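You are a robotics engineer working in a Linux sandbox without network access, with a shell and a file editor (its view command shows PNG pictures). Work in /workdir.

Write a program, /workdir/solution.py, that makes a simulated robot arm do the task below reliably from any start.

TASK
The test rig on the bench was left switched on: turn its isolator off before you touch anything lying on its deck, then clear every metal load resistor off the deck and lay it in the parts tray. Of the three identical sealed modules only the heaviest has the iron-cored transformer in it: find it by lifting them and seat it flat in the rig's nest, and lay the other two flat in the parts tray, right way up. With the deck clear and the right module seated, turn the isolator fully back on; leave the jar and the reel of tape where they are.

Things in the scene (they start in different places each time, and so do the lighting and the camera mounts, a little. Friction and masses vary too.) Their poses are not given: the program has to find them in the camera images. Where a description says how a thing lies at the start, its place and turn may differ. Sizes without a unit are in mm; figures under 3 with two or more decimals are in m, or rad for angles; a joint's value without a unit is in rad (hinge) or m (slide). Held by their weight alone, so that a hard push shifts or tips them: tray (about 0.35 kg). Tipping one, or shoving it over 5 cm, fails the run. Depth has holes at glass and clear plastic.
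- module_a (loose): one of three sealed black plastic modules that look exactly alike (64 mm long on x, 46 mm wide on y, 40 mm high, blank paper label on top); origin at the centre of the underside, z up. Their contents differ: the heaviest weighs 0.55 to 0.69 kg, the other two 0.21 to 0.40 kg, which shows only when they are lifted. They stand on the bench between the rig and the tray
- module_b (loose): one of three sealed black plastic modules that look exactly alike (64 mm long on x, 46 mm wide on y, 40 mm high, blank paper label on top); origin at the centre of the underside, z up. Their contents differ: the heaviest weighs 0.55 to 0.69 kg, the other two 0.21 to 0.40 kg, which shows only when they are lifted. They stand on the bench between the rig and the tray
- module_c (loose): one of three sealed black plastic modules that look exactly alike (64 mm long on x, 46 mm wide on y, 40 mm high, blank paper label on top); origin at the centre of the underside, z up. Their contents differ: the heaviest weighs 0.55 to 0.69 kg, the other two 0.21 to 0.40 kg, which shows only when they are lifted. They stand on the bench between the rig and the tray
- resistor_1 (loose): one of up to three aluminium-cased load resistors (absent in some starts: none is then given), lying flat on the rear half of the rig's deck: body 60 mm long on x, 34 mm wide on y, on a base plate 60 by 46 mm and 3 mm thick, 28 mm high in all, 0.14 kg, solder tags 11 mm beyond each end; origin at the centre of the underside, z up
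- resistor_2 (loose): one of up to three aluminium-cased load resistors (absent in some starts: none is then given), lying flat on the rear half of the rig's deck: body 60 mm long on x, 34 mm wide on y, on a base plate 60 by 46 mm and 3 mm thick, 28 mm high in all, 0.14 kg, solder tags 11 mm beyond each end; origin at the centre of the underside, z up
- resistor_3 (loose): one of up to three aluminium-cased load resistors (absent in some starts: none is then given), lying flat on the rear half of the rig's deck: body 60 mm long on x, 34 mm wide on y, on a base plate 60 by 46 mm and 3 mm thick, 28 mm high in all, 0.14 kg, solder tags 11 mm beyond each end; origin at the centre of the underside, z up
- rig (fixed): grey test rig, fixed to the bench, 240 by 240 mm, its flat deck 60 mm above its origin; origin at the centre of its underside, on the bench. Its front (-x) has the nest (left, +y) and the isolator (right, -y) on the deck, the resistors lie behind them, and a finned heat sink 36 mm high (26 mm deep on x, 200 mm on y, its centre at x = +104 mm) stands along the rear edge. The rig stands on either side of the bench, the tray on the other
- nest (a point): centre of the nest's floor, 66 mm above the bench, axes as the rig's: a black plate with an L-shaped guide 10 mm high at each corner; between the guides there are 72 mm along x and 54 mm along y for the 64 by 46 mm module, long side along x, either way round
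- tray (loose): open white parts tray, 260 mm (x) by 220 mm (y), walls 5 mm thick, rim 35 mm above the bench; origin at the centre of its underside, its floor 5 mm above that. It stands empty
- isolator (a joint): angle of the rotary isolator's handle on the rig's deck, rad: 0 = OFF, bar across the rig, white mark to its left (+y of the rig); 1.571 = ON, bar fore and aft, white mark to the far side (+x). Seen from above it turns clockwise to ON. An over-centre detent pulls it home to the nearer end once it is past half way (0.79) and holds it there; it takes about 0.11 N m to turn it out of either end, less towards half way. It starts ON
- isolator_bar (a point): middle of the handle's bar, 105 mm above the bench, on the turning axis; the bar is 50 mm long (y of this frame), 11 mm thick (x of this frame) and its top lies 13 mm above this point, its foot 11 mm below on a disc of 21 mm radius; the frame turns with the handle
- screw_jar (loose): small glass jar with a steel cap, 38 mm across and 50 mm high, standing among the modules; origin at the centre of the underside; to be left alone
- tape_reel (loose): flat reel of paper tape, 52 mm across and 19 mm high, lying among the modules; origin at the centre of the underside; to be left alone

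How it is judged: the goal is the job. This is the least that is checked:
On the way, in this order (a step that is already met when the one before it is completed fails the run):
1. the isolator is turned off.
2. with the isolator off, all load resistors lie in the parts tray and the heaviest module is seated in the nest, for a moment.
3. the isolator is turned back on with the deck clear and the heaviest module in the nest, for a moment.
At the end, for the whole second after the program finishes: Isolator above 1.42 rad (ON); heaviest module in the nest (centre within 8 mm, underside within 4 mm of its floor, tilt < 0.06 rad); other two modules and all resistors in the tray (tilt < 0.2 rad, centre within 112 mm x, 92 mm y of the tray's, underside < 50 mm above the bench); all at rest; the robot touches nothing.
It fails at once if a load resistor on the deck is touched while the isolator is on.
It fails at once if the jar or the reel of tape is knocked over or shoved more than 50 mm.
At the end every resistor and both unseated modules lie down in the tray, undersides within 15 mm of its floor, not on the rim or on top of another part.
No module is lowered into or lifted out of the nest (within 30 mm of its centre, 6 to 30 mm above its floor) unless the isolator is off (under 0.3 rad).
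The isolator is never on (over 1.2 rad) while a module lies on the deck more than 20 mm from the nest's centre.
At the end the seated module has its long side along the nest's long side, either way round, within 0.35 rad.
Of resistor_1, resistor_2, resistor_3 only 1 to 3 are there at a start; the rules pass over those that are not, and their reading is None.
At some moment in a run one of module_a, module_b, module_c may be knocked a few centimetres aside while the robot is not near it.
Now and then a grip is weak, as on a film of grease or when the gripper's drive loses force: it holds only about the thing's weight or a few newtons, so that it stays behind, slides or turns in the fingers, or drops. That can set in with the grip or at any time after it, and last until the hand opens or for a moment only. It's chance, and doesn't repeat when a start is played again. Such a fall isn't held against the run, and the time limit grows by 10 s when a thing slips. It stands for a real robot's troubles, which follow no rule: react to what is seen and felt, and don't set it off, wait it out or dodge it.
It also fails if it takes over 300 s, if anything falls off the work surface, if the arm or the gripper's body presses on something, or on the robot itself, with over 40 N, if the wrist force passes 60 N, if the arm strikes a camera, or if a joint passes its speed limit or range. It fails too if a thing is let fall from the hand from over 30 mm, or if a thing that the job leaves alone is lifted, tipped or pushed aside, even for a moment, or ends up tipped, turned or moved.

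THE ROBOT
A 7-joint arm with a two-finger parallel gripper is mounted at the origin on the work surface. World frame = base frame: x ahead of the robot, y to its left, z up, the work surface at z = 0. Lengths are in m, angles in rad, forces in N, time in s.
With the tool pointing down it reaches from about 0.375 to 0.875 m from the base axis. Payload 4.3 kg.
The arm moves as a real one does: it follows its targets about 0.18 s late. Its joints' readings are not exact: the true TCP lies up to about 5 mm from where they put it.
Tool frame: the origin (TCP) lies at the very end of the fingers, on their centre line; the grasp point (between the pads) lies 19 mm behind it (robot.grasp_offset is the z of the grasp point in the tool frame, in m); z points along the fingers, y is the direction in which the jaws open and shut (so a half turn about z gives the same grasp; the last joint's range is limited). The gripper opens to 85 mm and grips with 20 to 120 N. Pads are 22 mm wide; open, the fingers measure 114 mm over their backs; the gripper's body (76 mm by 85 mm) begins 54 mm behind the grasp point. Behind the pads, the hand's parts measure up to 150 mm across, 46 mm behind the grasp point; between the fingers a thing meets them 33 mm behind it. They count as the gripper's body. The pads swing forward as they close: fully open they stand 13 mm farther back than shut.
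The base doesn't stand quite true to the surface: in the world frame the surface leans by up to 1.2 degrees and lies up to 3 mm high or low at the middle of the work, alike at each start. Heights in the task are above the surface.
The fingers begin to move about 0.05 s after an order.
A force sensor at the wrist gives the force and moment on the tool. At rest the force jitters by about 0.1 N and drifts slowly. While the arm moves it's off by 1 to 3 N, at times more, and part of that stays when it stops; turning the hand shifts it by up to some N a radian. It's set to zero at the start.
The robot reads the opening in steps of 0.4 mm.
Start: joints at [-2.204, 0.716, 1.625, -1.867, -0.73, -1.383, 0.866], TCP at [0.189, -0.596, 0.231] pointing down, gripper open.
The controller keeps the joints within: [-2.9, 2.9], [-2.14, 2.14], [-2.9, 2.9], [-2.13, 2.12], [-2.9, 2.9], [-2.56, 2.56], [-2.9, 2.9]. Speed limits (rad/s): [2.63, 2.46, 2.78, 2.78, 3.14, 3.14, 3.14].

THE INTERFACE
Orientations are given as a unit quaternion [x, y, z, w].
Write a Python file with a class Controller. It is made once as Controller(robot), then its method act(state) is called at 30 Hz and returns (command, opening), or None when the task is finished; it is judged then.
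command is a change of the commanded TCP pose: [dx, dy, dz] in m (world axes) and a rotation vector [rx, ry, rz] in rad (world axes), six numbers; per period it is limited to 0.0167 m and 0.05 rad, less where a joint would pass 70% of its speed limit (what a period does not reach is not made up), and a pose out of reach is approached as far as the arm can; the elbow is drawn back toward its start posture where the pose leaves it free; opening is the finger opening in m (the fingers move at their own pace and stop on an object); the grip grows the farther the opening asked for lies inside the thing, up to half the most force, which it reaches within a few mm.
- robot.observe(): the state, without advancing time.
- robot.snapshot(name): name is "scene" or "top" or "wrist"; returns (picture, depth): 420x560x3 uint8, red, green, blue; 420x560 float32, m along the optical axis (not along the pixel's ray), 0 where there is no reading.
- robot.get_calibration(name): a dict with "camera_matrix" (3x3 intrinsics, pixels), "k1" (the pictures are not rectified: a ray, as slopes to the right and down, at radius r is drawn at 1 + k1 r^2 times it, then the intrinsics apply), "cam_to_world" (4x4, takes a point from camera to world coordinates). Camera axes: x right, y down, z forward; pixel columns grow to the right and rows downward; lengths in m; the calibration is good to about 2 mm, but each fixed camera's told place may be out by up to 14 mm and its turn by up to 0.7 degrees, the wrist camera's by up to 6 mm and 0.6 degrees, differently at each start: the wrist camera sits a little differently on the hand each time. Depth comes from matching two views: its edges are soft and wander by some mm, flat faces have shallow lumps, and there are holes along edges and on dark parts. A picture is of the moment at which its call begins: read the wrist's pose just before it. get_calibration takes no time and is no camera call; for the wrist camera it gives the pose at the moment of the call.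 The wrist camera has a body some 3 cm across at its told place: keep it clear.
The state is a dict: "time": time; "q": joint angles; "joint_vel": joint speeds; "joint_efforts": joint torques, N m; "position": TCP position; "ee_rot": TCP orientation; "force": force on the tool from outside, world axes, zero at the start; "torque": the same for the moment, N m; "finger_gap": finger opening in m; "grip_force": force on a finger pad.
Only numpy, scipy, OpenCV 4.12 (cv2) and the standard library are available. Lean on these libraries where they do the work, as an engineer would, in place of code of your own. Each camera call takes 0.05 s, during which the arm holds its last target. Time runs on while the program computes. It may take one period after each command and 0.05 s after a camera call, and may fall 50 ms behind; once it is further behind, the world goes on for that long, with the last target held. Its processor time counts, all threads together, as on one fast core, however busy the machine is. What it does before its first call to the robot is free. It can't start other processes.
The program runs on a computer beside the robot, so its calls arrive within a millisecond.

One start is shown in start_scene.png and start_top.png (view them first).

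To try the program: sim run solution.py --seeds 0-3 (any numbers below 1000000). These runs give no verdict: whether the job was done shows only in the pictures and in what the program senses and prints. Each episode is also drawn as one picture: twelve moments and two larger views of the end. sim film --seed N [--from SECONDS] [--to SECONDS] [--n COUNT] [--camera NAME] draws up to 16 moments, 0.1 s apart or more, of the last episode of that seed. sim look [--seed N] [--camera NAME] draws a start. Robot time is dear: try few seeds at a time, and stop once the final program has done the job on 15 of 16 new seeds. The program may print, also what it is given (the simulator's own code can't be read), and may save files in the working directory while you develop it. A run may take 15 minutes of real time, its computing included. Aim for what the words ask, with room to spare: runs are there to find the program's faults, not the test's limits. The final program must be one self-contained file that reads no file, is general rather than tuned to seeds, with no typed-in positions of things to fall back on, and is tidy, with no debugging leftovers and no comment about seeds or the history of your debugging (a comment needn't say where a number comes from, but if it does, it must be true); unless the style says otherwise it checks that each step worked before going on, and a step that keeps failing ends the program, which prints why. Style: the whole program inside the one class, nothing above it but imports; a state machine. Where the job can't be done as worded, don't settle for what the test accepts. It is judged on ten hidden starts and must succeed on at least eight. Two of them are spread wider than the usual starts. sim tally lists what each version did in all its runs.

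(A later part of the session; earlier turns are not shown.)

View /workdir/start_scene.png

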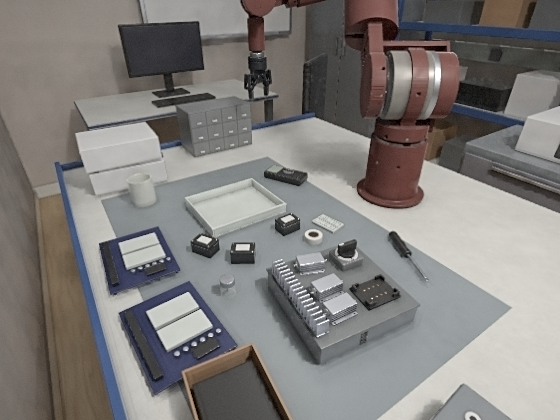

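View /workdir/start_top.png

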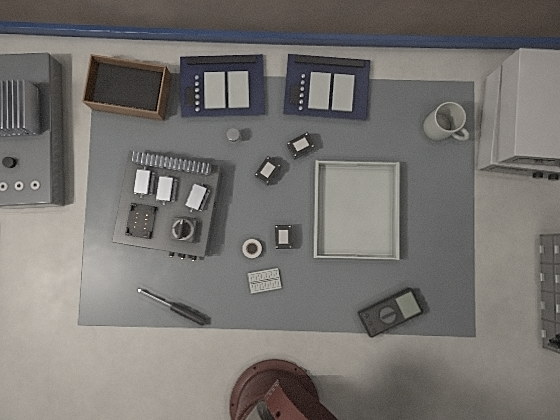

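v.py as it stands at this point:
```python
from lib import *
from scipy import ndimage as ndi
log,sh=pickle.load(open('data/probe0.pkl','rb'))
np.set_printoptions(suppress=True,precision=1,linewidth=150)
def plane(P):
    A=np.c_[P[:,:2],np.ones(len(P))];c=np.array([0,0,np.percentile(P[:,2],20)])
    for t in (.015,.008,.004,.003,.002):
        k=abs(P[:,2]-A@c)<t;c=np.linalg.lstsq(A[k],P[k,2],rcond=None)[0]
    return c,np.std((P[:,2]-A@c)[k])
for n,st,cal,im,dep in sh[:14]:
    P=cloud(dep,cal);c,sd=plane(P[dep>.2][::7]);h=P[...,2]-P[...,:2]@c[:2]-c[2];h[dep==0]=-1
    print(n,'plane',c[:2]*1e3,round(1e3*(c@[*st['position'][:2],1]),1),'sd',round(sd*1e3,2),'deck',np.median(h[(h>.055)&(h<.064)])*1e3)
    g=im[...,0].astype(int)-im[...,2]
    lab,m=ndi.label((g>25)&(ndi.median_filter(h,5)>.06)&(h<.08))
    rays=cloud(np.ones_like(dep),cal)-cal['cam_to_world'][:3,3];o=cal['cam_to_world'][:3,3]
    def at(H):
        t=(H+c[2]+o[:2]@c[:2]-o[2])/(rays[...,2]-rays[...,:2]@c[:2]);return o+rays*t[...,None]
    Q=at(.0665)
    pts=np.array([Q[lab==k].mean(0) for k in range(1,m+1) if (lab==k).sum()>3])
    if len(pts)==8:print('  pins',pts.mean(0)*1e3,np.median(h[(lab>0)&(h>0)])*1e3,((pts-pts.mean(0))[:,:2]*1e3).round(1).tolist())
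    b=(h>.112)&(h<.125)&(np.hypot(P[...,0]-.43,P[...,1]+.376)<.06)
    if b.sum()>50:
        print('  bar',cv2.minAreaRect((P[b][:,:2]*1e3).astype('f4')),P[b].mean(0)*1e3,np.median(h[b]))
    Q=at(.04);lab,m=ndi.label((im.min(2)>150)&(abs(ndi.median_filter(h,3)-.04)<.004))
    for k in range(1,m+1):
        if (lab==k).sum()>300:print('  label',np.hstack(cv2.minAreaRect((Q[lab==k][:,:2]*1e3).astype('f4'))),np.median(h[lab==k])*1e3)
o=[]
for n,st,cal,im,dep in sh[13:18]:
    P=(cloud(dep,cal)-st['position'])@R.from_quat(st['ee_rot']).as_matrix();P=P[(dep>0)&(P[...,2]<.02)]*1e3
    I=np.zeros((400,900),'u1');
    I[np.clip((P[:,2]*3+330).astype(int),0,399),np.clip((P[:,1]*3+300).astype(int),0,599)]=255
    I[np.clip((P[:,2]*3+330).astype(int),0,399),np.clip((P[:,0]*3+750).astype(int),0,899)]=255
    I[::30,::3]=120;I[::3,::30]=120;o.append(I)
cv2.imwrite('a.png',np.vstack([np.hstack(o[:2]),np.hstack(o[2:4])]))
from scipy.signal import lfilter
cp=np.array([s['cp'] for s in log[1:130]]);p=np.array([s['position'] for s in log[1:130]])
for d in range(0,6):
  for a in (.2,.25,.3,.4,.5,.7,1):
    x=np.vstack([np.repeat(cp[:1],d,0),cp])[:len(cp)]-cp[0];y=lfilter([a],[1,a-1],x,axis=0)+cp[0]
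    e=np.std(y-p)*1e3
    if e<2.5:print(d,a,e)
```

```bash
cd /workdir; cat > solution.py <<'E'
from collections import Counter, deque
from dataclasses import dataclass
from itertools import product

import cv2
import numpy as np
from scipy import ndimage
from scipy.optimize import linear_sum_assignment
from scipy.spatial.transform import Rotation


class Controller:
    """Isolates the test rig, clears its deck, seats the heaviest module and switches on again.

    A state machine: each state is a generator that yields once per control period and returns
    the next state. The top camera finds the rig and the tray roughly; all else is measured with
    the wrist camera, whose mounting is calibrated on the rig at the start.

    Work is done in the bench frame (z normal to the bench). A hand pose is [x, y, z, yaw] with
    the fingers pointing down, and a flat pose is [x, y, yaw]. Units: m, rad, N, s.
    """

    # The things. SIZES: length, width and height of the body that is gripped.
    SIZES = {"module": (0.064, 0.046, 0.040), "resistor": (0.060, 0.034, 0.028)}
    FOOTPRINTS = {"module": (0.064, 0.046), "resistor": (0.082, 0.046)}
    LEAST_WEIGHTS = {"module": 1.2, "resistor": 0.5}
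    CLEARLY_HEAVIER = 0.8
    LABEL = (0.036, 0.024)
    RIG_SIDE, DECK, NEST_FLOOR, NEST_GUIDES = 0.240, 0.060, 0.066, 0.010
    SINK_X, SINK_SIZE, SINK_TOP = 0.104, (0.026, 0.200), 0.096
    BAR, BAR_TOP, BAR_GRIP = (0.050, 0.011), 0.118, 0.100
    PIN_SPREAD = (0.036, 0.026)
    OFF, ON = 0.0, np.pi / 2
    TRAY_SIZE, TRAY_INSIDE, TRAY_FLOOR, TRAY_RIM = (0.260, 0.220), (0.250, 0.210), 0.005, 0.035

    # The robot. The hand's outline is tabulated against the height above the fingertips.
    PERIOD = 1 / 30
    LAG_PERIODS, LAG_RATE, TRIM_GAIN = 3, 0.3, 0.09
    TRAVEL_SPEED, CARRY_SPEED, APPROACH_SPEED, TOUCH_SPEED = 0.36, 0.22, 0.05, 0.012
    TURN_RATE = 1.25
    REACH = (0.43, 0.83)
    YAW_RANGE = (-1.9, 2.6)  # relative to the bearing from the base; keeps the last joint in range
    OPEN = 0.085
    HAND_RISE = (0.0, 0.018, 0.036, 0.044, 0.052, 0.070)
    HAND_THICKNESS = (0.011, 0.0145, 0.0145, 0.026, 0.034, 0.040)
    HAND_HALF_WIDTH = (0.011, 0.011, 0.012, 0.020, 0.020, 0.038)
    SAFE_HEIGHT = 0.145
    BUMP_FORCE = 9.0

    # The height map of the bench.
    CELL, MAP_CORNER, MAP_SHAPE = 0.002, np.array([0.20, -0.66]), (380, 660)

    MAX_ATTEMPTS = 5

    class Failure(Exception):
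        """The job cannot be carried on; the message says why."""

    @dataclass(eq=False)
    class Part:
        kind: str
        pose: np.ndarray
        top: float  # height of the top face's centre above the bench
        tilt: float
        weight: float = None
        lost: bool = False

    @dataclass
    class Grip:
        turn: float  # yaw of the hand relative to the part
        shift: float  # of the hand along the part
        tips: float  # height of the fingertips above the part's underside
        width: float
        opening: float
        score: float

    @dataclass
    class View:
        picture: np.ndarray
        points: np.ndarray  # per pixel: x, y and the height above the bench
        valid: np.ndarray
        hidden: np.ndarray  # pixels on the hand or at the picture's edge
        eye: np.ndarray
        plane: np.ndarray  # the bench as seen: z = plane . (x, y, 1)

    def __init__(self, robot):
        self.robot = robot
        self.rays = {name: self.pixel_rays(robot.get_calibration(name)) for name in ("top", "wrist")}
        cells = np.moveaxis(np.indices(self.MAP_SHAPE), 0, -1)
        self.cells = (self.MAP_CORNER + (cells + 0.5) * self.CELL).astype(np.float32)
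        self.heights = np.full(self.MAP_SHAPE, np.nan, np.float32)
        self.overview = None  # the top camera's map, for where the wrist camera has not looked
        self.bench_turn, self.bench_origin = Rotation.identity(), np.zeros(3)
        self.camera_turn, self.camera_shift = Rotation.identity(), np.zeros(3)
        self.rig = self.tray = self.nest = self.isolator = None
        self.level = self.tray_level = self.nest_level = 0.0  # local z of the bench
        self.parts = []
        self.part = self.grip = self.grip_image = self.pick_pose = None
        self.attempts = Counter()

        self.state = self.target = self.sent = None
        self.forces = deque(maxlen=12)
        self.recent_steps = deque([np.zeros(6)] * self.LAG_PERIODS)
        self.settling = np.zeros(6)
        self.trimming = True
        self.opening = self.OPEN
        self.steps = self.survey()

    def act(self, state):
        self.state = state
        self.forces.append(state["force"])
        if self.target is None:
            self.target = self.hand_pose()
            self.sent = state["position"], Rotation.from_quat(state["ee_rot"])
        while True:
            try:
                next(self.steps)
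                return self.servo(), self.opening
            except StopIteration as finished:
                if finished.value is None:
                    return None
                self.steps = finished.value()
            except self.Failure as reason:
                print(f"Stopped at {state['time']:.0f} s: {reason}")
                return None

    # ------------------------------------------------------------------ states

    def survey(self):
        """Finds the rig and the tray roughly from above."""
        self.attempt("find the rig and the tray")
        yield
        calibration = self.robot.get_calibration("top")
        depth = self.robot.snapshot("top")[1]
        matrix = calibration["cam_to_world"]
        points = (self.rays["top"] * depth[..., None])[depth > 0] @ matrix[:3, :3].T + matrix[:3, 3]
        points = points[self.cell_of(points[:, :2])[1]]
        points[:, 2] -= self.plane_z(self.fit_bench(points[::5]), points)
        self.overview = self.fill_holes(self.rasterise(points))
        self.rig = self.match_rig(self.overview, np.radians(np.arange(-45, 45, 3)))
        self.tray = self.match_tray(self.overview, np.radians(np.arange(-90, 90, 4)))
        return self.survey if self.rig is None or self.tray is None else self.calibrate

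    def calibrate(self):
        """Sees the nest from opposite sides: what differs is the wrist camera's mounting error."""
        retry = self.attempt("calibrate the wrist camera on the nest")
        nest = self.to_outer(self.rig, [-self.RIG_SIDE / 4, self.RIG_SIDE / 4])
        first_yaw = np.clip(self.rig[2] - np.pi / 2 + 0.2 * retry, *(self.yaw_limits(nest) - [0, np.pi]))
        shots = []
        for yaw in (first_yaw, first_yaw + np.pi):
            yield from self.travel([*nest, 0.21, yaw])
            shots.append(self.shoot())
        hand = self.bench_turn.inv() * shots[0][1]

        planes = [self.develop(shot).plane for shot in shots]
        camera_tilt = self.slope_turn((planes[0] - planes[1]) / 2)
        self.camera_turn = hand.inv() * camera_tilt.inv() * hand * self.camera_turn
        plane = np.mean([self.develop(shot).plane for shot in shots], axis=0)
        self.bench_origin = self.bench_origin + [0, 0, plane[2]]
        self.bench_turn = self.bench_turn * self.slope_turn(plane)
        self.target = self.hand_pose()

        nests = [self.find_nest(self.develop(shot)) for shot in shots]
        if nests[0] is None or nests[1] is None:
            return self.calibrate
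        self.camera_shift += hand.inv().apply([*(nests[1] - nests[0])[:2] / 2, 0])
        self.nest = (nests[0] + nests[1]) / 2
        return self.locate_rig

    def locate_rig(self):
        """Measures the rig, and lines the top camera's findings up with it."""
        self.attempt("measure the rig")
        yield from self.view_rig()
        rig = self.match_rig(np.nan_to_num(self.heights), [self.nest[2]], self.rig)
        if rig is None:
            return self.locate_rig
        error = rig[:2] - self.rig[:2]
        self.overview = ndimage.shift(self.overview, error / self.CELL, order=0)
        self.tray[:2] += error
        self.rig = rig
        return self.gauge_height

    def gauge_height(self):
        """Touches the isolator's top with shut fingers to tie seen heights to the fingertips."""
        self.attempt("touch the isolator's handle")
        angle = yield from self.read_isolator()
        if angle is None:
            return self.gauge_height
        top = self.level + self.BAR_TOP
        self.opening = 0.0
        yield from self.move([*self.isolator, top + 0.014, self.target[3]], 0.2)
        yield from self.settle()
        touched = yield from self.lower(top - 0.014, self.TOUCH_SPEED, 5.0)
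        error = self.target[2] - top
        yield from self.rise(self.target[2] + 0.008)
        if not touched or abs(error) > 0.011:
            return self.gauge_height
        self.camera_shift[2] -= error
        self.level += error
        yield from self.turn_isolator(angle, self.OFF)
        return self.switch_off

    def switch_off(self):
        yield from self.set_isolator(self.OFF)
        return self.locate_tray

    def locate_tray(self):
        """Looks over the bench on the way to the tray, then measures the tray."""
        self.attempt("measure the tray")
        for spot in self.bench_spots():
            yield from self.look_at(spot, 0.27, 0.0, 0.05)
        yield from self.look_at(self.tray, 0.30, self.tray[2], 0.07)
        angles = self.tray[2] + np.radians(np.arange(-5, 5.1, 0.5))
        tray = self.match_tray(np.nan_to_num(self.heights), angles, self.tray)
        if tray is None:
            return self.locate_tray
        self.tray, self.tray_level = tray, self.level
        return self.choose_part

    def choose_part(self):
        """Decides what to handle next from where everything was last seen."""
        yield
        if self.missing():
            return self.search
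        modules = self.of_kind("module")
        heaviest = self.heaviest()
        unweighed = [part for part in modules if part.weight is None]
        strays = [part for part in self.parts if part is not heaviest and not self.in_tray(part)]
        stray_modules = [part for part in strays if part.kind == "module"]
        if unweighed or (heaviest and stray_modules):
            self.part = min(unweighed or stray_modules, key=lambda part: self.distance(part.pose, self.target))
        elif heaviest is None:
            self.attempt("tell the heaviest module from the next")
            for part in sorted(modules, key=lambda part: part.weight)[1:]:
                part.weight = None
            return self.choose_part
        elif strays:
            self.part = max(strays, key=lambda part: (self.plan_grip(part).score,
                                                      -self.distance(part.pose, self.tray)))
        elif not self.seated(heaviest):
            self.part = heaviest
        else:
            return self.check_deck
        return self.pick

    def search(self):
        """Looks around for parts that are not where they were last seen."""
        retry = self.attempt("find every part lying right way up", limit=3)
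        spots = [part.pose for part in self.parts if part.lost]
        origin = spots[0] if spots else self.target
        spots += sorted([*self.bench_spots(), self.rig, self.tray], key=lambda spot: self.distance(spot, origin))
        for spot in spots:
            yield from self.look_at(spot, 0.27 - 0.03 * retry, (0.0, 1.2, -1.2)[retry], 0.05)
            if not self.missing():
                self.attempts["find every part lying right way up"] = 0
                return self.choose_part
        return self.search

    def pick(self):
        """Takes a close look at the part and closes the fingers on it."""
        part = self.part
        retry = self.attempt(f"put a {part.kind} in its place", part, limit=9)
        yaw = self.nearest_yaw(part.pose[2] + self.plan_grip(part).turn, part.pose)
        seen = yield from self.look_at(part.pose, part.top + 0.11 + 0.005 * retry, yaw, 0.025, either_way=True)
        if part not in seen:
            part.lost = True
            return self.choose_part

        grip = self.grip = self.plan_grip(part)
        spot = self.to_outer(part.pose, [grip.shift, 0])
        yaw = self.nearest_yaw(part.pose[2] + grip.turn, spot)
        self.pick_pose = np.array([*spot, self.hand_height(self.level + self.underside(part)), yaw])
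        self.opening = grip.opening
        yield from self.descend_to(self.pick_pose, self.level + part.top + 0.012)
        if (yield from self.lower(self.pick_pose[2], self.APPROACH_SPEED, self.BUMP_FORCE)):
            return self.back_off
        yield from self.settle()
        return self.weigh

    def weigh(self):
        """Lifts the part clear, checks that it has come along unmoved, and weighs it."""
        part = self.part
        tare = yield from self.steady_force()
        self.trimming = False
        yield from self.set_fingers(0.0)
        if abs(self.state["finger_gap"] - self.grip.width) > 0.004:
            return self.back_off
        self.grip_image = self.robot.snapshot("wrist")[1]
        yield from self.rise(self.pick_pose[2] + 0.016, 0.04)
        yield from self.wait(0.25)
        weight = (tare - (yield from self.steady_force()))[2]
        if weight < self.LEAST_WEIGHTS[part.kind] or not self.held_firmly():
            print(f"The grip on a {part.kind} is weak: taking it anew.")
            return self.put_back
        part.weight = weight
        if part.kind == "resistor" or self.outweighed(part):
            return self.stow
        if part is self.heaviest() and all(self.in_tray(other) for other in self.parts if other is not part):
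            # A module that was gripped askew is laid flat in the tray first and taken from there.
            return self.seat if part.tilt < 0.08 else self.stow
        return self.put_back

    def put_back(self):
        yield from self.lower(self.pick_pose[2] - 0.002, 0.025, self.touch_force())
        return self.back_off

    def back_off(self):
        """Lets go of the part where it was found."""
        yield from self.let_go(self.grip.opening)
        return self.choose_part

    def stow(self):
        return (yield from self.deliver(self.tray_slot(), self.TRAY_FLOOR, self.tray_level, 0.006))

    def seat(self):
        return (yield from self.deliver(self.nest, self.NEST_FLOOR, self.nest_level, self.NEST_GUIDES + 0.004))

    def check_deck(self):
        """Makes sure that nothing but the seated module is on the deck."""
        self.attempt("see the deck clear")
        yield from self.view_rig()
        if self.missing() or not self.seated(self.heaviest()) \
                or sum(self.in_tray(part) for part in self.parts) < len(self.parts) - 1:
            return self.choose_part
        deck = self.inside(self.rig, (self.RIG_SIDE, self.RIG_SIDE))
        fixtures = (self.inside(self.sink_pose(), np.add(self.SINK_SIZE, 0.02))
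                    | self.inside(self.nest, (0.10, 0.08))
                    | self.inside([*self.isolator, self.rig[2]], (0.085, 0.085)))
        cluttered = np.sum(deck & ~fixtures & (self.heights > self.DECK + 0.012)) * self.CELL ** 2
        return self.check_deck if cluttered > 3e-4 else self.switch_on

    def switch_on(self):
        yield from self.set_isolator(self.ON)
        print(f"Done at {self.state['time']:.0f} s. Module weights in N:",
              ", ".join(f"{part.weight:.1f}" for part in self.of_kind("module")))

    def attempt(self, what, subject=None, limit=MAX_ATTEMPTS):
        """Counts a try at a step, and returns the number of earlier ones."""
        key = what if subject is None else (what, subject)
        if self.attempts[key] >= limit:
            raise self.Failure(f"could not {what} in {limit} tries")
        self.attempts[key] += 1
        return self.attempts[key] - 1

    # ------------------------------------------------------------------ the isolator

    def set_isolator(self, goal):
        """Turns the isolator until it is seen to stand at the goal."""
        while True:
            self.attempt("turn the isolator " + ("on" if goal == self.ON else "off"))
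            angle = yield from self.read_isolator()
            if angle is not None:
                if abs(angle - goal) < 0.1:
                    return
                yield from self.turn_isolator(angle, goal)

    def read_isolator(self):
        """Looks at the handle: notes its axis and returns its angle, or None if it is not made out."""
        quarter = self.to_outer(self.rig, [-self.RIG_SIDE / 4, -self.RIG_SIDE / 4])
        yaw = np.clip(self.target[3], self.rig[2], self.rig[2] + np.pi / 2)
        yield from self.travel([*self.to_outer([*quarter, yaw], [-0.03, 0]), self.BAR_TOP + 0.09, yaw])
        view = self.develop(self.shoot())
        self.record(view)
        near = np.linalg.norm(view.points[..., :2] - quarter, axis=-1) < 0.05
        top = view.valid & near & (abs(view.points[..., 2] - self.BAR_TOP) < 0.004)
        top = ndimage.binary_opening(top, np.ones((2, 2)))
        if top.sum() < 100:
            return None
        pose, size = self.rectangle(view.points[top])
        if np.any(abs(size - self.BAR) > 0.006):
            return None
        self.isolator = pose[:2]
        return np.pi / 4 + self.wrap(self.rig[2] + np.pi / 4 - pose[2])

    def turn_isolator(self, angle, goal):
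        """Takes the bar lightly and turns it, giving way sideways to follow its true axis."""
        start_yaw, end_yaw = self.rig[2] + np.pi / 2 - np.array([angle, goal])
        self.opening = 0.03
        yield from self.descend_to([*self.isolator, 0, start_yaw], self.level + self.BAR_TOP + 0.008)
        if not (yield from self.lower(self.level + self.BAR_GRIP, self.APPROACH_SPEED, self.BUMP_FORCE)):
            yield from self.settle()
            tare = np.mean(self.forces, axis=0)
            self.trimming = False
            yield from self.set_fingers(self.BAR[1] - 0.0005)
            progress = (1 - np.cos(np.linspace(0, np.pi, 75))) / 2
            for share in np.r_[progress, np.ones(6)]:
                force = (self.state["force"] - tare)[:2]
                if np.linalg.norm(force) > 30:
                    break
                self.target[:2] += 1.5e-5 * (force - np.clip(force, -2.5, 2.5))
                self.target[3] = start_yaw + share * (end_yaw - start_yaw)
                yield
        yield from self.let_go(0.03)

    # ------------------------------------------------------------------ handling parts

    def deliver(self, pose, floor, level, gentle_from):
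        """Carries the held part to a flat pose, sets it down by feel and looks at the result."""
        part = self.part
        obstacles = self.obstacle_map(part)
        self.heights = np.where(np.isnan(self.heights), self.heights, obstacles)
        spot = self.to_outer(pose, [self.grip.shift, 0])
        yaw = self.nearest_yaw(pose[2] + self.grip.turn, spot, keeping_side=self.grip.shift != 0)
        if np.cos(yaw - pose[2] - self.grip.turn) * np.cos(self.target[3] - part.pose[2] - self.grip.turn) < 0:
            spot = self.to_outer(pose, [-self.grip.shift, 0])
        yield from self.follow(self.carry_path(spot, yaw, obstacles), self.CARRY_SPEED, self.dropped)

        if not self.dropped():
            yield from self.settle()
            rest = self.hand_height(level + floor)
            firm = self.held_firmly() and part.tilt < 0.08
            touched = firm and (yield from self.lower(rest + gentle_from, 0.08, self.BUMP_FORCE))
            if not touched:
                yield from self.settle()
                yield from self.lower(rest - 0.003, 0.018, self.touch_force())
        if self.dropped():
            print(f"A {part.kind} slipped from the fingers.")
            yield from self.rise(self.SAFE_HEIGHT)
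        else:
            yield from self.let_go(self.grip.width + 0.010)
        part.pose, part.lost = np.array([*self.target[:2], pose[2]]), True
        yield from self.look_at(part.pose, floor + 0.18, self.target[3], 0.025)
        return self.choose_part

    def dropped(self):
        return self.state["finger_gap"] < 0.012

    def held_firmly(self):
        """Whether the fingers still squeeze the part, and its top still lies where it was gripped."""
        if self.state["grip_force"] < 12 or abs(self.state["finger_gap"] - self.grip.width) > 0.004:
            return False
        position, hand, matrix, _, depth = self.shoot()
        points = (self.rays["wrist"] * self.grip_image[..., None]) @ matrix[:3, :3].T + matrix[:3, 3]
        points = (points - position) @ hand.as_matrix() + self.camera_shift
        top = self.hand_height(0) - self.SIZES[self.part.kind][2]
        face = np.all(abs(points - [0, 0, top]) < [0.025, 0.010, 0.008], axis=-1)
        face &= (depth > 0) & (self.grip_image > 0)
        return face.sum() > 50 and np.percentile(abs(depth - self.grip_image)[face], 75) < 0.003

    def touch_force(self):
        return (self.part.weight or 3.0) + 3.0

    def hand_height(self, underside):
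        """The TCP's z for the gripped part's underside at this z; open fingers end short of the TCP."""
        return underside + self.grip.tips - 0.013 * (self.grip.width / self.OPEN) ** 2.5

    def underside(self, part):
        return part.top - self.SIZES[part.kind][2]

    def of_kind(self, kind):
        return [part for part in self.parts if part.kind == kind]

    def missing(self):
        return len(self.of_kind("module")) < 3 or any(part.lost for part in self.parts)

    def outweighed(self, part):
        return any(other.weight is not None and other.weight > part.weight + self.CLEARLY_HEAVIER
                   for other in self.of_kind("module"))

    def heaviest(self):
        """The module that is clearly heavier than the other two, or None while that is not known."""
        modules = self.of_kind("module")
        if any(part.weight is None for part in modules):
            return None
        leaders = [part for part in modules if not self.outweighed(part)]
        return leaders[0] if len(leaders) == 1 else None

    def in_tray(self, part):
        return (np.all(abs(self.to_inner(self.tray, part.pose[:2])) < [0.108, 0.088])
                and abs(self.underside(part) - self.TRAY_FLOOR) < 0.005 and part.tilt < 0.13)

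    def seated(self, part):
        return (self.distance(part.pose, self.nest) < 0.007 and abs(self.wrap(part.pose[2] - self.nest[2])) < 0.2
                and abs(self.underside(part) - self.NEST_FLOOR) < 0.003 and part.tilt < 0.07)

    # ------------------------------------------------------------------ planning

    def plan_grip(self, part):
        """The grip with the most room on both sides of each finger, preferably central and deep."""
        length, width, _ = self.SIZES[part.kind]
        obstacles = self.obstacle_points(self.obstacle_map(part), part.pose, 0.10, self.underside(part) + 0.005)
        if part.kind == "module":
            sides, shifts, depths = ((0, width), (np.pi / 2, length)), (0,), (0.013, 0.020)
        else:
            sides, shifts, depths = ((0, width),), (0, -0.007, 0.007, -0.014, 0.014), (0.008, 0.014)
        grips = []
        for (turn, span), shift, tips, slack in product(sides, shifts, depths, (0.008, 0.006, 0.004, 0.0025)):
            pose = [*self.to_outer(part.pose, [shift, 0]), part.pose[2] + turn]
            room = self.hand_room(obstacles, pose, self.underside(part) + tips, span + 2 * slack)
            score = min(room, slack) - 0.002 * turn - 0.15 * abs(shift) - 0.3 * (tips - depths[0])
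            grips.append(self.Grip(turn, shift, tips, span, span + 2 * slack, score))
        return max(grips, key=lambda grip: grip.score)

    def tray_slot(self):
        """A free place in the tray: modules in the row far from the rig, resistors in the near one."""
        part, grip = self.part, self.grip
        obstacles = self.obstacle_points(self.obstacle_map(part), self.tray, 0.22, self.TRAY_FLOOR + 0.006)
        rig_side = np.sign(self.to_inner(self.tray, self.rig[:2])[1])
        row = 0.048 * (rig_side if part.kind == "resistor" else -rig_side)
        slots = np.array([(x, y, np.pi / 2) for y in (row, -row) for x in (-0.074, 0.074, 0.0)])
        grid = np.array(list(product(np.linspace(-0.09, 0.09, 13), np.linspace(-0.07, 0.07, 11), (np.pi / 2, 0))))
        best_room, best = 0.001, None
        for x, y, turn in np.vstack([slots, grid]):
            pose = np.array([*self.to_outer(self.tray, [x, y]), self.tray[2] + turn])
            outside = abs(self.to_inner(pose, obstacles[:, :2])) - np.divide(self.FOOTPRINTS[part.kind], 2)
            hand = [*pose[:2], pose[2] + grip.turn]
            room = min(outside.max(axis=1).min(),
                       self.hand_room(obstacles, hand, self.TRAY_FLOOR + grip.tips, grip.width + 0.010))
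            if room > 0.005:
                return pose
            if room > best_room:
                best_room, best = room, pose
        if best is None:
            raise self.Failure(f"no room in the tray for a {part.kind}")
        return best

    def hand_room(self, obstacles, pose, tips, opening):
        """The least sideways gap between obstacles and a hand lowered until its tips are this high."""
        obstacles = obstacles[obstacles[:, 2] > tips - 0.002]
        rise = obstacles[:, 2] - tips
        x, y = abs(self.to_inner(pose, obstacles[:, :2])).T
        gaps = np.maximum(x - np.interp(rise, self.HAND_RISE, self.HAND_HALF_WIDTH),
                          y - opening / 2 - np.interp(rise, self.HAND_RISE, self.HAND_THICKNESS))
        return gaps.min(initial=0.05)

    def carry_path(self, spot, yaw, obstacles):
        """A low curve to above the spot that goes round other things rather than over them."""
        start, support = self.target[:2], self.support(self.cells)
        raised = obstacles > support + 0.012
        hazard = np.zeros(self.MAP_SHAPE)
        for things, cost in ((raised, 3.0), (raised & (support == 0), 12.0)):
            gap = cv2.distanceTransform((~things).astype(np.uint8), cv2.DIST_L2, 3) * self.CELL
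            hazard += cost * np.clip(1 - gap / 0.065, 0, 1)

        share = np.linspace(0, 1, 60)[:, None]
        line = start + share * (spot - start)
        across = np.array([[0, -1], [1, 0]]) @ (spot - start)
        curves = np.array([line + 3 * share * (1 - share) * ((1 - share) * early + share * late) * across
                           for early, late in product(np.linspace(-0.5, 0.5, 13), repeat=2)])
        radii = np.linalg.norm(curves, axis=-1)
        costs = 1 + hazard[self.cell_of(curves)[0]] + 1000 * abs(radii - np.clip(radii, *self.REACH))
        lengths = np.linalg.norm(np.gradient(curves, axis=1), axis=-1)
        curve = curves[np.argmin(np.sum(costs * lengths, axis=1))]

        points = self.obstacle_points(obstacles, (start + spot) / 2, 0.6, 0.004)
        undersides = []
        for place in curve:
            gap = np.hypot(*(points[:, :2] - place).T)
            undersides.append(max(points[gap < 0.065, 2].max(initial=0.02) + 0.022,
                                  points[gap < 0.095, 2].max(initial=0) - 0.025))
        spans = np.linalg.norm(curve[:, None] - curve, axis=-1)
        undersides = np.max(np.array(undersides) - 0.7 * spans, axis=1)
        return np.c_[curve, self.hand_height(self.level + undersides), np.linspace(self.target[3], yaw, len(curve))]

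    def obstacle_map(self, without):
        """The height map less one part, with the known thin shapes that depth misses drawn in."""
        heights = np.where(np.isnan(self.heights), self.overview, self.heights)
        own = self.inside(without.pose, np.add(self.FOOTPRINTS[without.kind], 0.010))
        heights[own] = self.support(self.cells[own])
        rim = self.inside(self.tray, self.TRAY_SIZE) & ~self.inside(self.tray, self.TRAY_INSIDE)
        shapes = [(rim, self.TRAY_RIM), (self.inside(self.sink_pose(), self.SINK_SIZE), self.SINK_TOP)]
        for part in self.parts:
            if part is not without:
                shapes.append((self.inside(part.pose, self.SIZES[part.kind][:2]), part.top))
                shapes.append((self.inside(part.pose, (self.FOOTPRINTS[part.kind][0], 0.010)), part.top - 0.010))
        for cells, top in shapes:
            heights[cells] = np.maximum(heights[cells], top)
        return heights

    def obstacle_points(self, heights, centre, radius, above):
        chosen = self.inside([*centre[:2], 0], (2 * radius, 2 * radius)) & (heights > above)
        return np.c_[self.cells[chosen], heights[chosen]]

    def support(self, points):
        """Height of the surface that a thing would lie on at these places."""
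        on_rig = np.all(abs(self.to_inner(self.rig, points[..., :2])) < self.RIG_SIDE / 2, axis=-1)
        in_tray = np.all(abs(self.to_inner(self.tray, points[..., :2])) < np.divide(self.TRAY_SIZE, 2), axis=-1)
        return on_rig * self.DECK + in_tray * self.TRAY_FLOOR

    def sink_pose(self):
        return [*self.to_outer(self.rig, [self.SINK_X, 0]), self.rig[2]]

    def bench_spots(self):
        """Two places to look at that cover the bench between the rig and the tray."""
        middle = (self.rig[:2] + self.tray[:2]) / 2
        return [middle + [ahead, 0] for ahead in (-0.02, 0.12)]

    # ------------------------------------------------------------------ looking

    def view_rig(self):
        """Looks at the whole deck."""
        yield from self.look_at(self.rig, 0.28, self.rig[2], 0.05)

    def look_at(self, spot, height, yaw, stand_back, either_way=False):
        """Looks from above with the hand a little short of the spot; returns the parts seen."""
        yaw = self.nearest_yaw(yaw, spot) if either_way else np.clip(yaw, *self.yaw_limits(spot))
        place = self.to_outer([*spot[:2], yaw], [-stand_back, 0])
        radius = np.linalg.norm(place)
        yield from self.travel([*place * np.clip(radius, *self.REACH) / radius, height, yaw])
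        return self.record(self.develop(self.shoot()))

    def shoot(self):
        state = self.robot.observe()
        matrix = self.robot.get_calibration("wrist")["cam_to_world"]
        return state["position"], Rotation.from_quat(state["ee_rot"]), matrix, *self.robot.snapshot("wrist")

    def develop(self, shot):
        """Turns a wrist shot into points over the bench, with the camera's corrections applied."""
        position, hand, matrix, picture, depth = shot
        known = (depth > 0).astype(np.float32)
        share = cv2.blur(known, (5, 5))
        depth = np.where(known, depth, cv2.blur(depth, (5, 5)) / np.maximum(share, 0.01))
        valid = share > 0.3

        camera = self.camera_turn * hand.inv() * Rotation.from_matrix(matrix[:3, :3])
        eye = hand.inv().apply(matrix[:3, 3] - position) + self.camera_shift
        points = (self.rays["wrist"] * depth[..., None]) @ camera.as_matrix().T + eye
        hidden = valid & (points[..., 2] < 0.012)
        hidden[[0, -1]] = hidden[:, [0, -1]] = True
        hidden = cv2.dilate(hidden.astype(np.uint8), np.ones((13, 13), np.uint8)) > 0
        valid &= ~hidden

        turn = (self.bench_turn.inv() * hand).as_matrix()
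        origin = self.bench_turn.inv().apply(position - self.bench_origin)
        points, eye = points @ turn.T + origin, turn @ eye + origin
        sample = points[valid][::11]
        sample[:, 2] -= self.support(sample)
        plane = self.fit_bench(sample)
        points[..., 2] -= self.plane_z(plane, points)
        eye[2] -= self.plane_z(plane, eye)
        return self.View(picture, points, valid, hidden, eye, plane)

    def record(self, view):
        """Enters a view in the height map and the list of parts; returns the parts seen."""
        self.level = self.plane_z(view.plane, self.target)
        step = cv2.morphologyEx(view.points[..., 2], cv2.MORPH_GRADIENT, np.ones((3, 3), np.uint8))
        fresh = self.rasterise(view.points[view.valid & (step < 0.008)])
        self.heights = np.where(np.isnan(fresh), self.heights, fresh)
        if self.nest is not None and self.distance(self.target, self.nest) < 0.15:
            self.nest_level = self.plane_z(view.plane, self.nest)
        for part in self.parts:
            middle = fresh[self.inside(part.pose, (0.02, 0.02))]
            part.lost |= np.sum(middle < part.top - 0.015) > middle.size / 2
        return self.track("module", self.find_modules(view)) + self.track("resistor", self.find_resistors(view))

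    def track(self, kind, sightings):
        """Pairs sightings with known parts: those that have stayed put, then those gone missing."""
        known = self.of_kind(kind)
        costs = np.array([[self.distance(sighting.pose, part.pose) for part in known] for sighting in sightings])
        costs = costs.reshape(len(sightings), len(known))
        costs[(costs > 0.025) & np.array([not part.lost for part in known], bool)] = 10
        pairs = {row: known[column] for row, column in zip(*linear_sum_assignment(costs)) if costs[row, column] < 10}
        seen = []
        for row, sighting in enumerate(sightings):
            part = pairs.get(row)
            if part is not None:
                part.pose, part.top, part.tilt, part.lost = sighting.pose, sighting.top, sighting.tilt, False
                seen.append(part)
            elif len(self.of_kind(kind)) < 3 and (kind == "module" or self.support(sighting.pose) == self.DECK):
                self.parts.append(sighting)
                seen.append(sighting)
        return seen

    def find_modules(self, view):
        """Upright modules, by the white label on their black tops."""
        grey = cv2.GaussianBlur(cv2.cvtColor(view.picture, cv2.COLOR_RGB2GRAY), (3, 3), 0)
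        window = np.ones((61, 61), np.uint8)
        raised = view.valid & (view.points[..., 2] > 0.03)
        light = cv2.dilate(np.where(raised, grey, 0).astype(np.uint8), window).astype(float)
        bright = raised & (grey > 0.7 * light)
        modules = []
        for box, label in self.blobs(bright, view, 250, 40):
            points, valid = view.points[box], view.valid[box]
            pose, size = self.rectangle(points[label])
            if np.any(abs(size - self.LABEL) > 0.006) or label.sum() < 0.8 * self.hull_area(label):
                continue
            reach = abs(self.to_inner(pose, points[..., :2])) - np.divide(self.SIZES["module"][:2], 2)
            lid = valid & (reach.max(axis=-1) < -0.005)
            lid &= abs(points[..., 2] - self.plane_z(self.fit_plane(points[label]), points)) < 0.005
            margin = lid & ~ndimage.binary_dilation(label, iterations=2)
            if margin.sum() < 0.2 * label.sum() or np.median(grey[box][margin]) > 0.65 * np.median(grey[box][label]):
                continue
            modules.append(self.part_from_face("module", view, box, label, self.fit_plane(points[lid])))
        return modules

    def find_resistors(self, view):
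        """Upright resistors, by the size of their flat tops."""
        heights = cv2.medianBlur(view.points[..., 2].astype(np.float32), 5)
        step = cv2.morphologyEx(heights, cv2.MORPH_GRADIENT, np.ones((5, 5), np.uint8))
        flat = ndimage.binary_opening(view.valid & (heights > 0.02) & (step < 0.0035), np.ones((5, 5)))
        resistors = []
        for box, core in self.blobs(flat, view, 400, 8):
            points = view.points[box]
            plane = self.fit_plane(points[core])
            face = ndimage.binary_dilation(core, iterations=5) & view.valid[box]
            face &= abs(points[..., 2] - self.plane_z(plane, points)) < 0.003
            size = self.rectangle(points[face])[1]
            resistor = self.part_from_face("resistor", view, box, face, plane)
            if np.all(abs(size - self.SIZES["resistor"][:2]) < [0.006, 0.004]) and resistor.tilt < 0.6:
                resistors.append(resistor)
        return resistors

    def part_from_face(self, kind, view, box, face, plane):
        """A part from an oblong centred on its top, whose outline is projected onto the top's plane."""
        contours = cv2.findContours(face.astype(np.uint8), cv2.RETR_EXTERNAL, cv2.CHAIN_APPROX_NONE)[0]
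        columns, rows = max(contours, key=len)[:, 0].T
        outline = self.project(view, view.points[box][rows, columns], plane)
        moments = cv2.moments((outline[:, :2] * 1000).astype(np.float32))
        centre = np.array([moments["m10"], moments["m01"]]) / (1000 * max(moments["m00"], 1))
        yaw = np.arctan2(2 * moments["mu11"], moments["mu20"] - moments["mu02"]) / 2
        middle = centre + plane[:2] * self.SIZES[kind][2] / 2 * (np.hypot(*plane[:2]) > 0.08)
        return self.Part(kind, np.array([*middle, yaw]), self.plane_z(plane, centre), np.arctan(np.hypot(*plane[:2])))

    def find_nest(self, view):
        """The nest's flat pose, by its eight gold pins, or None."""
        quarter = self.to_outer(self.rig, [-self.RIG_SIDE / 4, self.RIG_SIDE / 4])
        floor = self.project(view, view.points, np.array([0, 0, self.NEST_FLOOR + 0.0005]))
        near = ~view.hidden & (np.linalg.norm(floor[..., :2] - quarter, axis=-1) < 0.06)
        gold = cv2.GaussianBlur(view.picture[..., 0].astype(np.float32) - view.picture[..., 2], (0, 0), 1.2)
        gold = np.where(near, gold - np.median(gold[near]), 0)
        labels, count = ndimage.label(gold > 0.45 * gold.max())
        if count < 8:
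            return None
        strongest = np.argsort(ndimage.sum_labels(gold, labels, range(1, count + 1)))[-8:] + 1
        pins = np.array([np.average(floor[labels == pin], axis=0, weights=gold[labels == pin]) for pin in strongest])
        pose, size = self.rectangle(pins)
        if np.any(abs(size - self.PIN_SPREAD) > 0.003):
            return None
        return np.array([*pins[:, :2].mean(axis=0), self.rig[2] + self.wrap(pose[2] - self.rig[2])])

    def match_rig(self, heights, angles, near=None):
        """The square deck's flat pose, turned so that the heat sink is at its rear, or None."""
        side = self.RIG_SIDE
        deck = ((heights > self.DECK - 0.012) & (heights < self.BAR_TOP + 0.01)).astype(np.float32)
        pose = self.match(deck, [((side + 0.04, side + 0.04), -1), ((side, side), 1)], angles, near, 0.5)
        if pose is None or near is not None:
            return pose
        poses = [np.array([*pose[:2], pose[2] + turn * np.pi / 2]) for turn in (-1, 0, 1, 2)]
        return max(poses, key=lambda pose: heights[self.inside(
            [*self.to_outer(pose, [self.SINK_X, 0]), pose[2]], self.SINK_SIZE)].mean())

    def match_tray(self, heights, angles, near=None):
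        """The empty tray's flat pose, by its rim, or None."""
        rim = np.clip((heights - self.TRAY_FLOOR) / 0.02, 0, 1).astype(np.float32)
        rings = [(np.add(self.TRAY_SIZE, grow), weight) for grow, weight in ((0.03, -0.2), (0.002, 1), (-0.012, -0.1))]
        return self.match(rim, rings, angles, near, 0.25)

    def match(self, image, oblongs, angles, near, least_score):
        """The best flat pose in a map for a template of weighted, nested oblongs."""
        half = int(np.hypot(*oblongs[0][0]) / 2 / self.CELL) + 1
        offsets = (np.moveaxis(np.indices((2 * half + 1,) * 2), 0, -1) - half) * self.CELL
        allowed = np.linalg.norm(self.cells, axis=-1) < self.REACH[1] if near is None else self.inside(near, (0.08, 0.08))
        best_score, best = least_score, None
        for angle in angles:
            reach = abs(self.to_inner([0, 0, angle], offsets))
            template = np.zeros(reach.shape[:2], np.float32)
            for size, weight in oblongs:
                template[np.all(reach < np.divide(size, 2), axis=-1)] = weight
            scores = cv2.filter2D(image, -1, template / np.sum(template == 1), borderType=cv2.BORDER_CONSTANT)
            cell = np.unravel_index(np.argmax(np.where(allowed, scores, -1)), self.MAP_SHAPE)
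            if scores[cell] > best_score:
                best_score, best = scores[cell], np.array([*self.cells[cell], angle], float)
        return best

    # ------------------------------------------------------------------ moving

    def servo(self):
        """The command for this period: the target's step, plus a trim of what lag does not explain."""
        position, turn = self.sent
        actual = Rotation.from_quat(self.state["ee_rot"])
        behind = np.r_[position - self.state["position"], (turn * actual.inv()).as_rotvec()]
        error = behind - self.settling - np.sum(self.recent_steps, axis=0)
        self.sent = (self.bench_turn.apply(self.target[:3]) + self.bench_origin,
                     self.bench_turn * Rotation.from_euler("xz", [np.pi, self.target[3]]))
        step = np.r_[self.sent[0] - position, (self.sent[1] * turn.inv()).as_rotvec()]
        self.recent_steps.append(step)
        self.settling = (self.settling + self.recent_steps.popleft()) * (1 - self.LAG_RATE)
        return step + self.trimming * self.TRIM_GAIN * error

    def hand_pose(self):
        position = self.bench_turn.inv().apply(self.state["position"] - self.bench_origin)
        ahead = (self.bench_turn.inv() * Rotation.from_quat(self.state["ee_rot"])).apply([1, 0, 0])
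        yaw = np.arctan2(ahead[1], ahead[0])
        if self.target is not None:
            yaw = self.target[3] + self.wrap(yaw - self.target[3], 2 * np.pi)
        return np.array([*position, yaw])

    def follow(self, waypoints, speed, stop=lambda: False):
        """Runs the target smoothly through hand poses; returns whether it was stopped on the way."""
        path = np.vstack([self.target, waypoints])
        legs = np.diff(path, axis=0)
        durations = np.maximum(np.linalg.norm(legs[:, :3], axis=1) / speed, abs(legs[:, 3]) / self.TURN_RATE)
        times = np.r_[0, np.cumsum(durations + 1e-6)] / self.PERIOD
        ramp = int(np.clip(20 * speed, 2, 7))
        ticks = np.arange(1 - ramp, times[-1] + ramp + 1)
        poses = np.array([np.interp(ticks, times, column) for column in path.T]).T
        for pose in ndimage.gaussian_filter1d(poses, ramp / 2, axis=0, mode="nearest", radius=ramp):
            if stop():
                return True
            self.target = pose
            yield
        return False

    def move(self, pose, speed):
        yield from self.follow([pose], speed)

    def travel(self, pose):
        """Takes the empty hand over everything, on an arc about the base, and lets it come to rest."""
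        self.opening = self.OPEN
        start = np.array([*self.target[:2], max(self.target[2], self.SAFE_HEIGHT), self.target[3]])
        ends = np.array([start, pose])
        polar = np.c_[np.hypot(ends[:, 0], ends[:, 1]), np.arctan2(ends[:, 1], ends[:, 0]), ends[:, 2:]]
        radius, bearing, z, yaw = np.linspace(*polar, 20).T
        yield from self.follow(np.c_[radius * np.cos(bearing), radius * np.sin(bearing), z, yaw], self.TRAVEL_SPEED)
        yield from self.settle(0.004)

    def descend_to(self, pose, z):
        """Lines the hand up with a pose while it is still high, then comes down to z above it."""
        high = max(z, min(self.target[2], z + 0.05))
        if abs(pose[3] - self.target[3]) > 0.3:
            high = self.target[2]
        yield from self.follow([[*pose[:2], high, pose[3]], [*pose[:2], z, pose[3]]], 0.2)
        yield from self.settle()

    def lower(self, z, speed, limit):
        """Goes straight down to z unless a force is met first; returns whether one was."""
        tare = np.mean(list(self.forces)[-4:], axis=0)

        def pressed():
            return (self.state["force"] - tare)[2] > limit

        touched = yield from self.follow([[*self.target[:2], z, self.target[3]]], speed, pressed)
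        for _ in range(5):
            touched = touched or pressed()
            if not touched:
                yield
        if touched:
            self.target[2] = self.hand_pose()[2]
            self.trimming = False
        return touched

    def rise(self, z, speed=0.2):
        self.trimming = True
        yield from self.move([*self.target[:2], max(z, self.target[2]), self.target[3]], speed)

    def let_go(self, opening):
        yield from self.set_fingers(opening)
        yield from self.rise(self.target[2] + 0.045)

    def settle(self, tolerance=0.0008):
        """Waits until the hand rests at its target."""
        last = self.hand_pose()
        for _ in range(75):
            yield
            pose = self.hand_pose()
            error, motion = (np.linalg.norm((pose - other) * [1, 1, 1, 0.08]) for other in (self.target, last))
            if error < tolerance and motion < 0.0004:
                return
            last = pose
        if error > tolerance + 0.004:
            raise self.Failure(f"the arm stays {error * 1000:.0f} mm short of where it is sent")

    def set_fingers(self, opening):
        """Orders an opening and waits until the fingers have stopped."""
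        self.opening = opening
        gaps = deque(maxlen=7)
        for _ in range(60):
            yield
            gaps.append(self.state["finger_gap"])
            if len(gaps) == gaps.maxlen and np.ptp(list(gaps)[-4:]) < 0.0005:
                return

    def steady_force(self):
        yield from self.wait(self.forces.maxlen * self.PERIOD)
        return np.mean(self.forces, axis=0)

    def wait(self, seconds):
        for _ in range(round(seconds / self.PERIOD)):
            yield

    def yaw_limits(self, spot):
        return np.arctan2(spot[1], spot[0]) + np.array(self.YAW_RANGE)

    def nearest_yaw(self, yaw, spot, keeping_side=False):
        """Of the yaws half a turn apart that the wrist can take at a spot, the nearest to the present."""
        low, high = self.yaw_limits(spot)
        options = [option for option in yaw + np.pi * np.arange(-3, 4) if low <= option <= high]
        return min(options, key=lambda option: abs(option - self.target[3]))

    # ------------------------------------------------------------------ geometry

    def cell_of(self, points):
        """The map's indices for places (clipped to the map), and whether they lie on it."""
        index = np.floor((points - self.MAP_CORNER) / self.CELL).astype(int)
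        clipped = np.clip(index, 0, np.subtract(self.MAP_SHAPE, 1))
        return (clipped[..., 0], clipped[..., 1]), np.all(index == clipped, axis=-1)

    def rasterise(self, points):
        """A map of the highest point in each cell, NaN where there is none."""
        (rows, columns), on_map = self.cell_of(points[:, :2])
        heights = np.full(self.MAP_SHAPE, -1, np.float32)
        np.maximum.at(heights, (rows[on_map], columns[on_map]), points[on_map, 2].astype(np.float32))
        return np.where(heights > -1, heights, np.nan)

    def inside(self, pose, size):
        """The map's cells within an oblong."""
        corners = self.to_outer(pose, np.array([[1, 1], [1, -1], [-1, -1], [-1, 1]]) * size / 2)
        low, high = np.transpose(self.cell_of(np.array([corners.min(axis=0), corners.max(axis=0)]))[0])
        box = np.s_[low[0]:high[0] + 1, low[1]:high[1] + 1]
        mask = np.zeros(self.MAP_SHAPE, bool)
        mask[box] = np.all(abs(self.to_inner(pose, self.cells[box])) <= np.divide(size, 2), axis=-1)
        return mask

    def fit_bench(self, points):
        """The plane that most of the points lie on, near z = 0."""
        plane = np.array([0, 0, np.median(points[abs(points[:, 2]) < 0.04, 2])])
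        for band in (0.015, 0.008, 0.005, 0.003, 0.003):
            plane = self.fit_plane(points[abs(points[:, 2] - self.plane_z(plane, points)) < band])
        return plane

    def project(self, view, points, plane):
        """Where the lines of sight through points meet a plane."""
        above_eye = view.eye[2] - self.plane_z(plane, view.eye)
        drop = above_eye - (points[..., 2] - self.plane_z(plane, points))
        return view.eye + (points - view.eye) * (above_eye / np.maximum(drop, 1e-6))[..., None]

    @staticmethod
    def blobs(mask, view, least_area, border):
        """The mask's patches that are in full view, each as a crop with a border and its pixels there."""
        count, labels, stats, _ = cv2.connectedComponentsWithStats(mask.astype(np.uint8), connectivity=4)
        for index in range(1, count):
            left, top, width, height, area = stats[index]
            if least_area <= area <= 12000:
                box = np.s_[max(top - border, 0):top + height + border, max(left - border, 0):left + width + border]
                patch = labels[box] == index
                if not view.hidden[box][ndimage.binary_dilation(patch, iterations=3)].any():
                    yield box, patch

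    @staticmethod
    def hull_area(mask):
        return cv2.contourArea(cv2.convexHull(cv2.findNonZero(mask.astype(np.uint8))))

    @staticmethod
    def rectangle(points):
        """The flat pose and the size (long side first) of the least oblong round the points."""
        centre, size, angle = cv2.minAreaRect((points[:, :2] * 1000).astype(np.float32))
        yaw = np.radians(angle + 90 * (size[0] < size[1]))
        return np.array([centre[0] / 1000, centre[1] / 1000, yaw]), np.array([max(size), min(size)]) / 1000

    @staticmethod
    def pixel_rays(calibration):
        """Each pixel's line of sight at unit depth."""
        pixels = np.moveaxis(np.indices((420, 560))[::-1], 0, -1).astype(float)
        slopes = cv2.undistortPoints(pixels.reshape(-1, 1, 2), calibration["camera_matrix"],
                                     np.array([calibration["k1"], 0, 0, 0]))
        return np.dstack([slopes.reshape(pixels.shape), np.ones(pixels.shape[:2])])

    @staticmethod
    def fill_holes(heights):
        nearest = ndimage.distance_transform_edt(np.isnan(heights), return_distances=False, return_indices=True)
        return heights[tuple(nearest)]

    @staticmethod
    def fit_plane(points):
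        return np.linalg.lstsq(np.c_[points[:, :2], np.ones(len(points))], points[:, 2], rcond=None)[0]

    @staticmethod
    def plane_z(plane, points):
        return points[..., :2] @ plane[:2] + plane[2]

    @staticmethod
    def slope_turn(plane):
        """The small turn that takes the level to a plane's slope."""
        return Rotation.from_rotvec([plane[1], -plane[0], 0])

    @staticmethod
    def to_outer(pose, points):
        cos, sin = np.cos(pose[2]), np.sin(pose[2])
        return np.asarray(points) @ np.array([[cos, sin], [-sin, cos]]) + pose[:2]

    @staticmethod
    def to_inner(pose, points):
        cos, sin = np.cos(pose[2]), np.sin(pose[2])
        return (points - np.asarray(pose[:2])) @ np.array([[cos, -sin], [sin, cos]])

    @staticmethod
    def distance(one, other):
        return np.hypot(one[0] - other[0], one[1] - other[1])

    @staticmethod
    def wrap(angle, period=np.pi):
        return (angle + period / 2) % period - period / 2
E
python3 - <<'E'
s=open('solution.py').read()
s=s.replace(", spot, keeping_side=self.grip.shift != 0)",", spot)").replace("yaw, spot, keeping_side=False)","yaw, spot)")
open('solution.py','w').write(s)
E
cat > off.py <<'E'
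import pickle,numpy as np,time,sys
from solution import Controller,Rotation
np.set_printoptions(suppress=True,precision=4,linewidth=150)
class Rb:
    def __init__(s,d):s.d=d
    def get_calibration(s,n):return s.d[n+'_cal']
    def snapshot(s,n):return s.d[n]
for k in (0,1,2,3,5,6,7,4):
    d=pickle.load(open(f'data/start{k}.pkl','rb'));c=Controller(Rb(d));t=time.process_time()
    list(c.survey());print(k,c.rig,c.tray,time.process_time()-t)
log,sh=pickle.load(open('data/probe0.pkl','rb'))
for n,st,cal,im,dep in sh[:14]:
    c.state=st;c.target=None;c.target=c.hand_pose();t=time.process_time()
    v=c.develop((st['position'],Rotation.from_quat(st['ee_rot']),cal['cam_to_world'],im,dep))
    seen=c.record(v);print(n,round(time.process_time()-t,3),len(c.parts),c.find_nest(v) if 'nest' in n else '')
    for p in seen:print('   ',p.kind,p.pose,round(p.top,4),round(p.tilt,3),p.lost)
for p in c.parts:print(c.plan_grip(p),p.lost)
E
python3 off.py
```

```text
0 [ 0.525   0.291  -0.1571] [ 0.543  -0.337   0.0349] 1.686513147
1 [ 0.505   0.289  -0.1047] [ 0.547  -0.287  -0.1745] 1.533174774
2 [ 0.527   0.309  -0.1571] [ 0.487  -0.303  -0.1047] 1.3647068559999997
3 [ 0.487  -0.289   0.1571] [ 0.569   0.271  -0.0349] 1.5387568389999995
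5 [ 0.481  -0.309  -0.0524] [ 0.567   0.349  -0.1047] 1.613668188000001
6 [ 0.503  -0.283  -0.1047] [0.439  0.423  0.1047] 1.5474061060000004
7 [ 0.507   0.291  -0.0524] [ 0.517  -0.319  -0.0349] 1.474208869
4 [ 0.491 -0.315  0.   ] [ 0.437   0.369  -0.1047] 1.4762553380000014
mid 0.092 3 
    module [ 0.5932 -0.1054 -0.5351] 0.0396 0.008 False
    module [ 0.5837  0.0565 -0.2238] 0.0394 0.004 False
    module [ 0.5098 -0.0548 -0.5727] 0.04 0.004 False
rig 0.096 5 
    module [ 0.5944 -0.1067 -0.5325] 0.0395 0.01 False
    module [ 0.511  -0.0562 -0.5663] 0.0395 0.015 False
    resistor [ 0.5292 -0.2347  0.0927] 0.0876 0.007 False
    resistor [ 0.5146 -0.3064  1.0177] 0.0878 0.016 False
iso 0.095 5 
    resistor [ 0.5285 -0.236   0.1024] 0.0878 0.002 False
    resistor [ 0.5144 -0.3074  1.0241] 0.0878 0.004 False
res 0.088 5 
    module [ 0.594  -0.1071 -0.5291] 0.0395 0.006 False
    resistor [ 0.5291 -0.2352  0.0591] 0.0878 0.01 False
    resistor [ 0.5148 -0.3065  1.0263] 0.0878 0.007 False
nest 0.092 6 [ 0.4354 -0.2479  0.0272]
    module [ 0.5111 -0.0573 -0.5532] 0.0396 0.003 False
    resistor [ 0.5287 -0.2346  0.0618] 0.0878 0.006 False
    resistor [ 0.514  -0.3066  1.0228] 0.0877 0.004 False
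    resistor [ 0.4378 -0.345  -0.0987] 0.0845 0.112 False
nest1.6 0.088 6 [ 0.435  -0.2472  0.0259]
    resistor [ 0.527  -0.2328  0.0838] 0.0875 0.005 False
    resistor [ 0.4319 -0.3442  0.0711] 0.0847 0.107 False
nest-1.6 0.084 6 [ 0.4345 -0.2488  0.0308]
    resistor [ 0.5125 -0.3087  1.0224] 0.0877 0.007 False
nest0.0 0.086 6 [ 0.4353 -0.2481  0.0295]
    module [ 0.511  -0.0574 -0.5576] 0.0396 0.003 False
    resistor [ 0.5286 -0.2348  0.0724] 0.0879 0.005 False
    resistor [ 0.5137 -0.3071  1.005 ] 0.0877 0.004 False
    resistor [ 0.439  -0.3453 -0.1343] 0.0845 0.091 False
mod 0.095 6 
    module [ 0.5939 -0.1073 -0.523 ] 0.0395 0.004 False
    module [ 0.584   0.0546 -0.2299] 0.0396 0.001 False
    module [ 0.5105 -0.0569 -0.5602] 0.0397 0.006 False
mod 0.087 6 
    module [ 0.5928 -0.1068 -0.5317] 0.0394 0.002 False
    module [ 0.5833  0.0552 -0.2372] 0.0396 0.002 False
mod 0.086 6 
    module [ 0.5932 -0.107  -0.5405] 0.0397 0.001 False
    module [ 0.5839  0.055  -0.2278] 0.0395 0.006 False
mod 0.086 6 
    module [ 0.5929 -0.1073 -0.5258] 0.0396 0.002 False
    resistor [ 0.5277 -0.2335  0.0857] 0.0877 0.001 False
mod 0.093 6 
    module [ 0.5086 -0.0554 -0.5669] 0.0395 0.005 False
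    module [ 0.5921 -0.1063 -0.5259] 0.0396 0.003 False
tray 0.085 6 
    module [ 0.5585  0.127  -0.2318] 0.0396 0.008 False
Controller.Grip(turn=0, shift=0, tips=0.013, width=0.046, opening=0.057999999999999996, score=0.006) False
Controller.Grip(turn=1.5707963267948966, shift=0, tips=0.013, width=0.064, opening=0.08, score=0.004858407346410206) False
Controller.Grip(turn=0, shift=0, tips=0.013, width=0.046, opening=0.062, score=0.008) False
Controller.Grip(turn=0, shift=0, tips=0.008, width=0.034, opening=0.042, score=np.float64(0.0031701838287584785)) False
Controller.Grip(turn=0, shift=0, tips=0.008, width=0.034, opening=0.05, score=0.008) False
Controller.Grip(turn=0, shift=0, tips=0.008, width=0.034, opening=0.039, score=np.float64(-0.005783551360177849)) False
```

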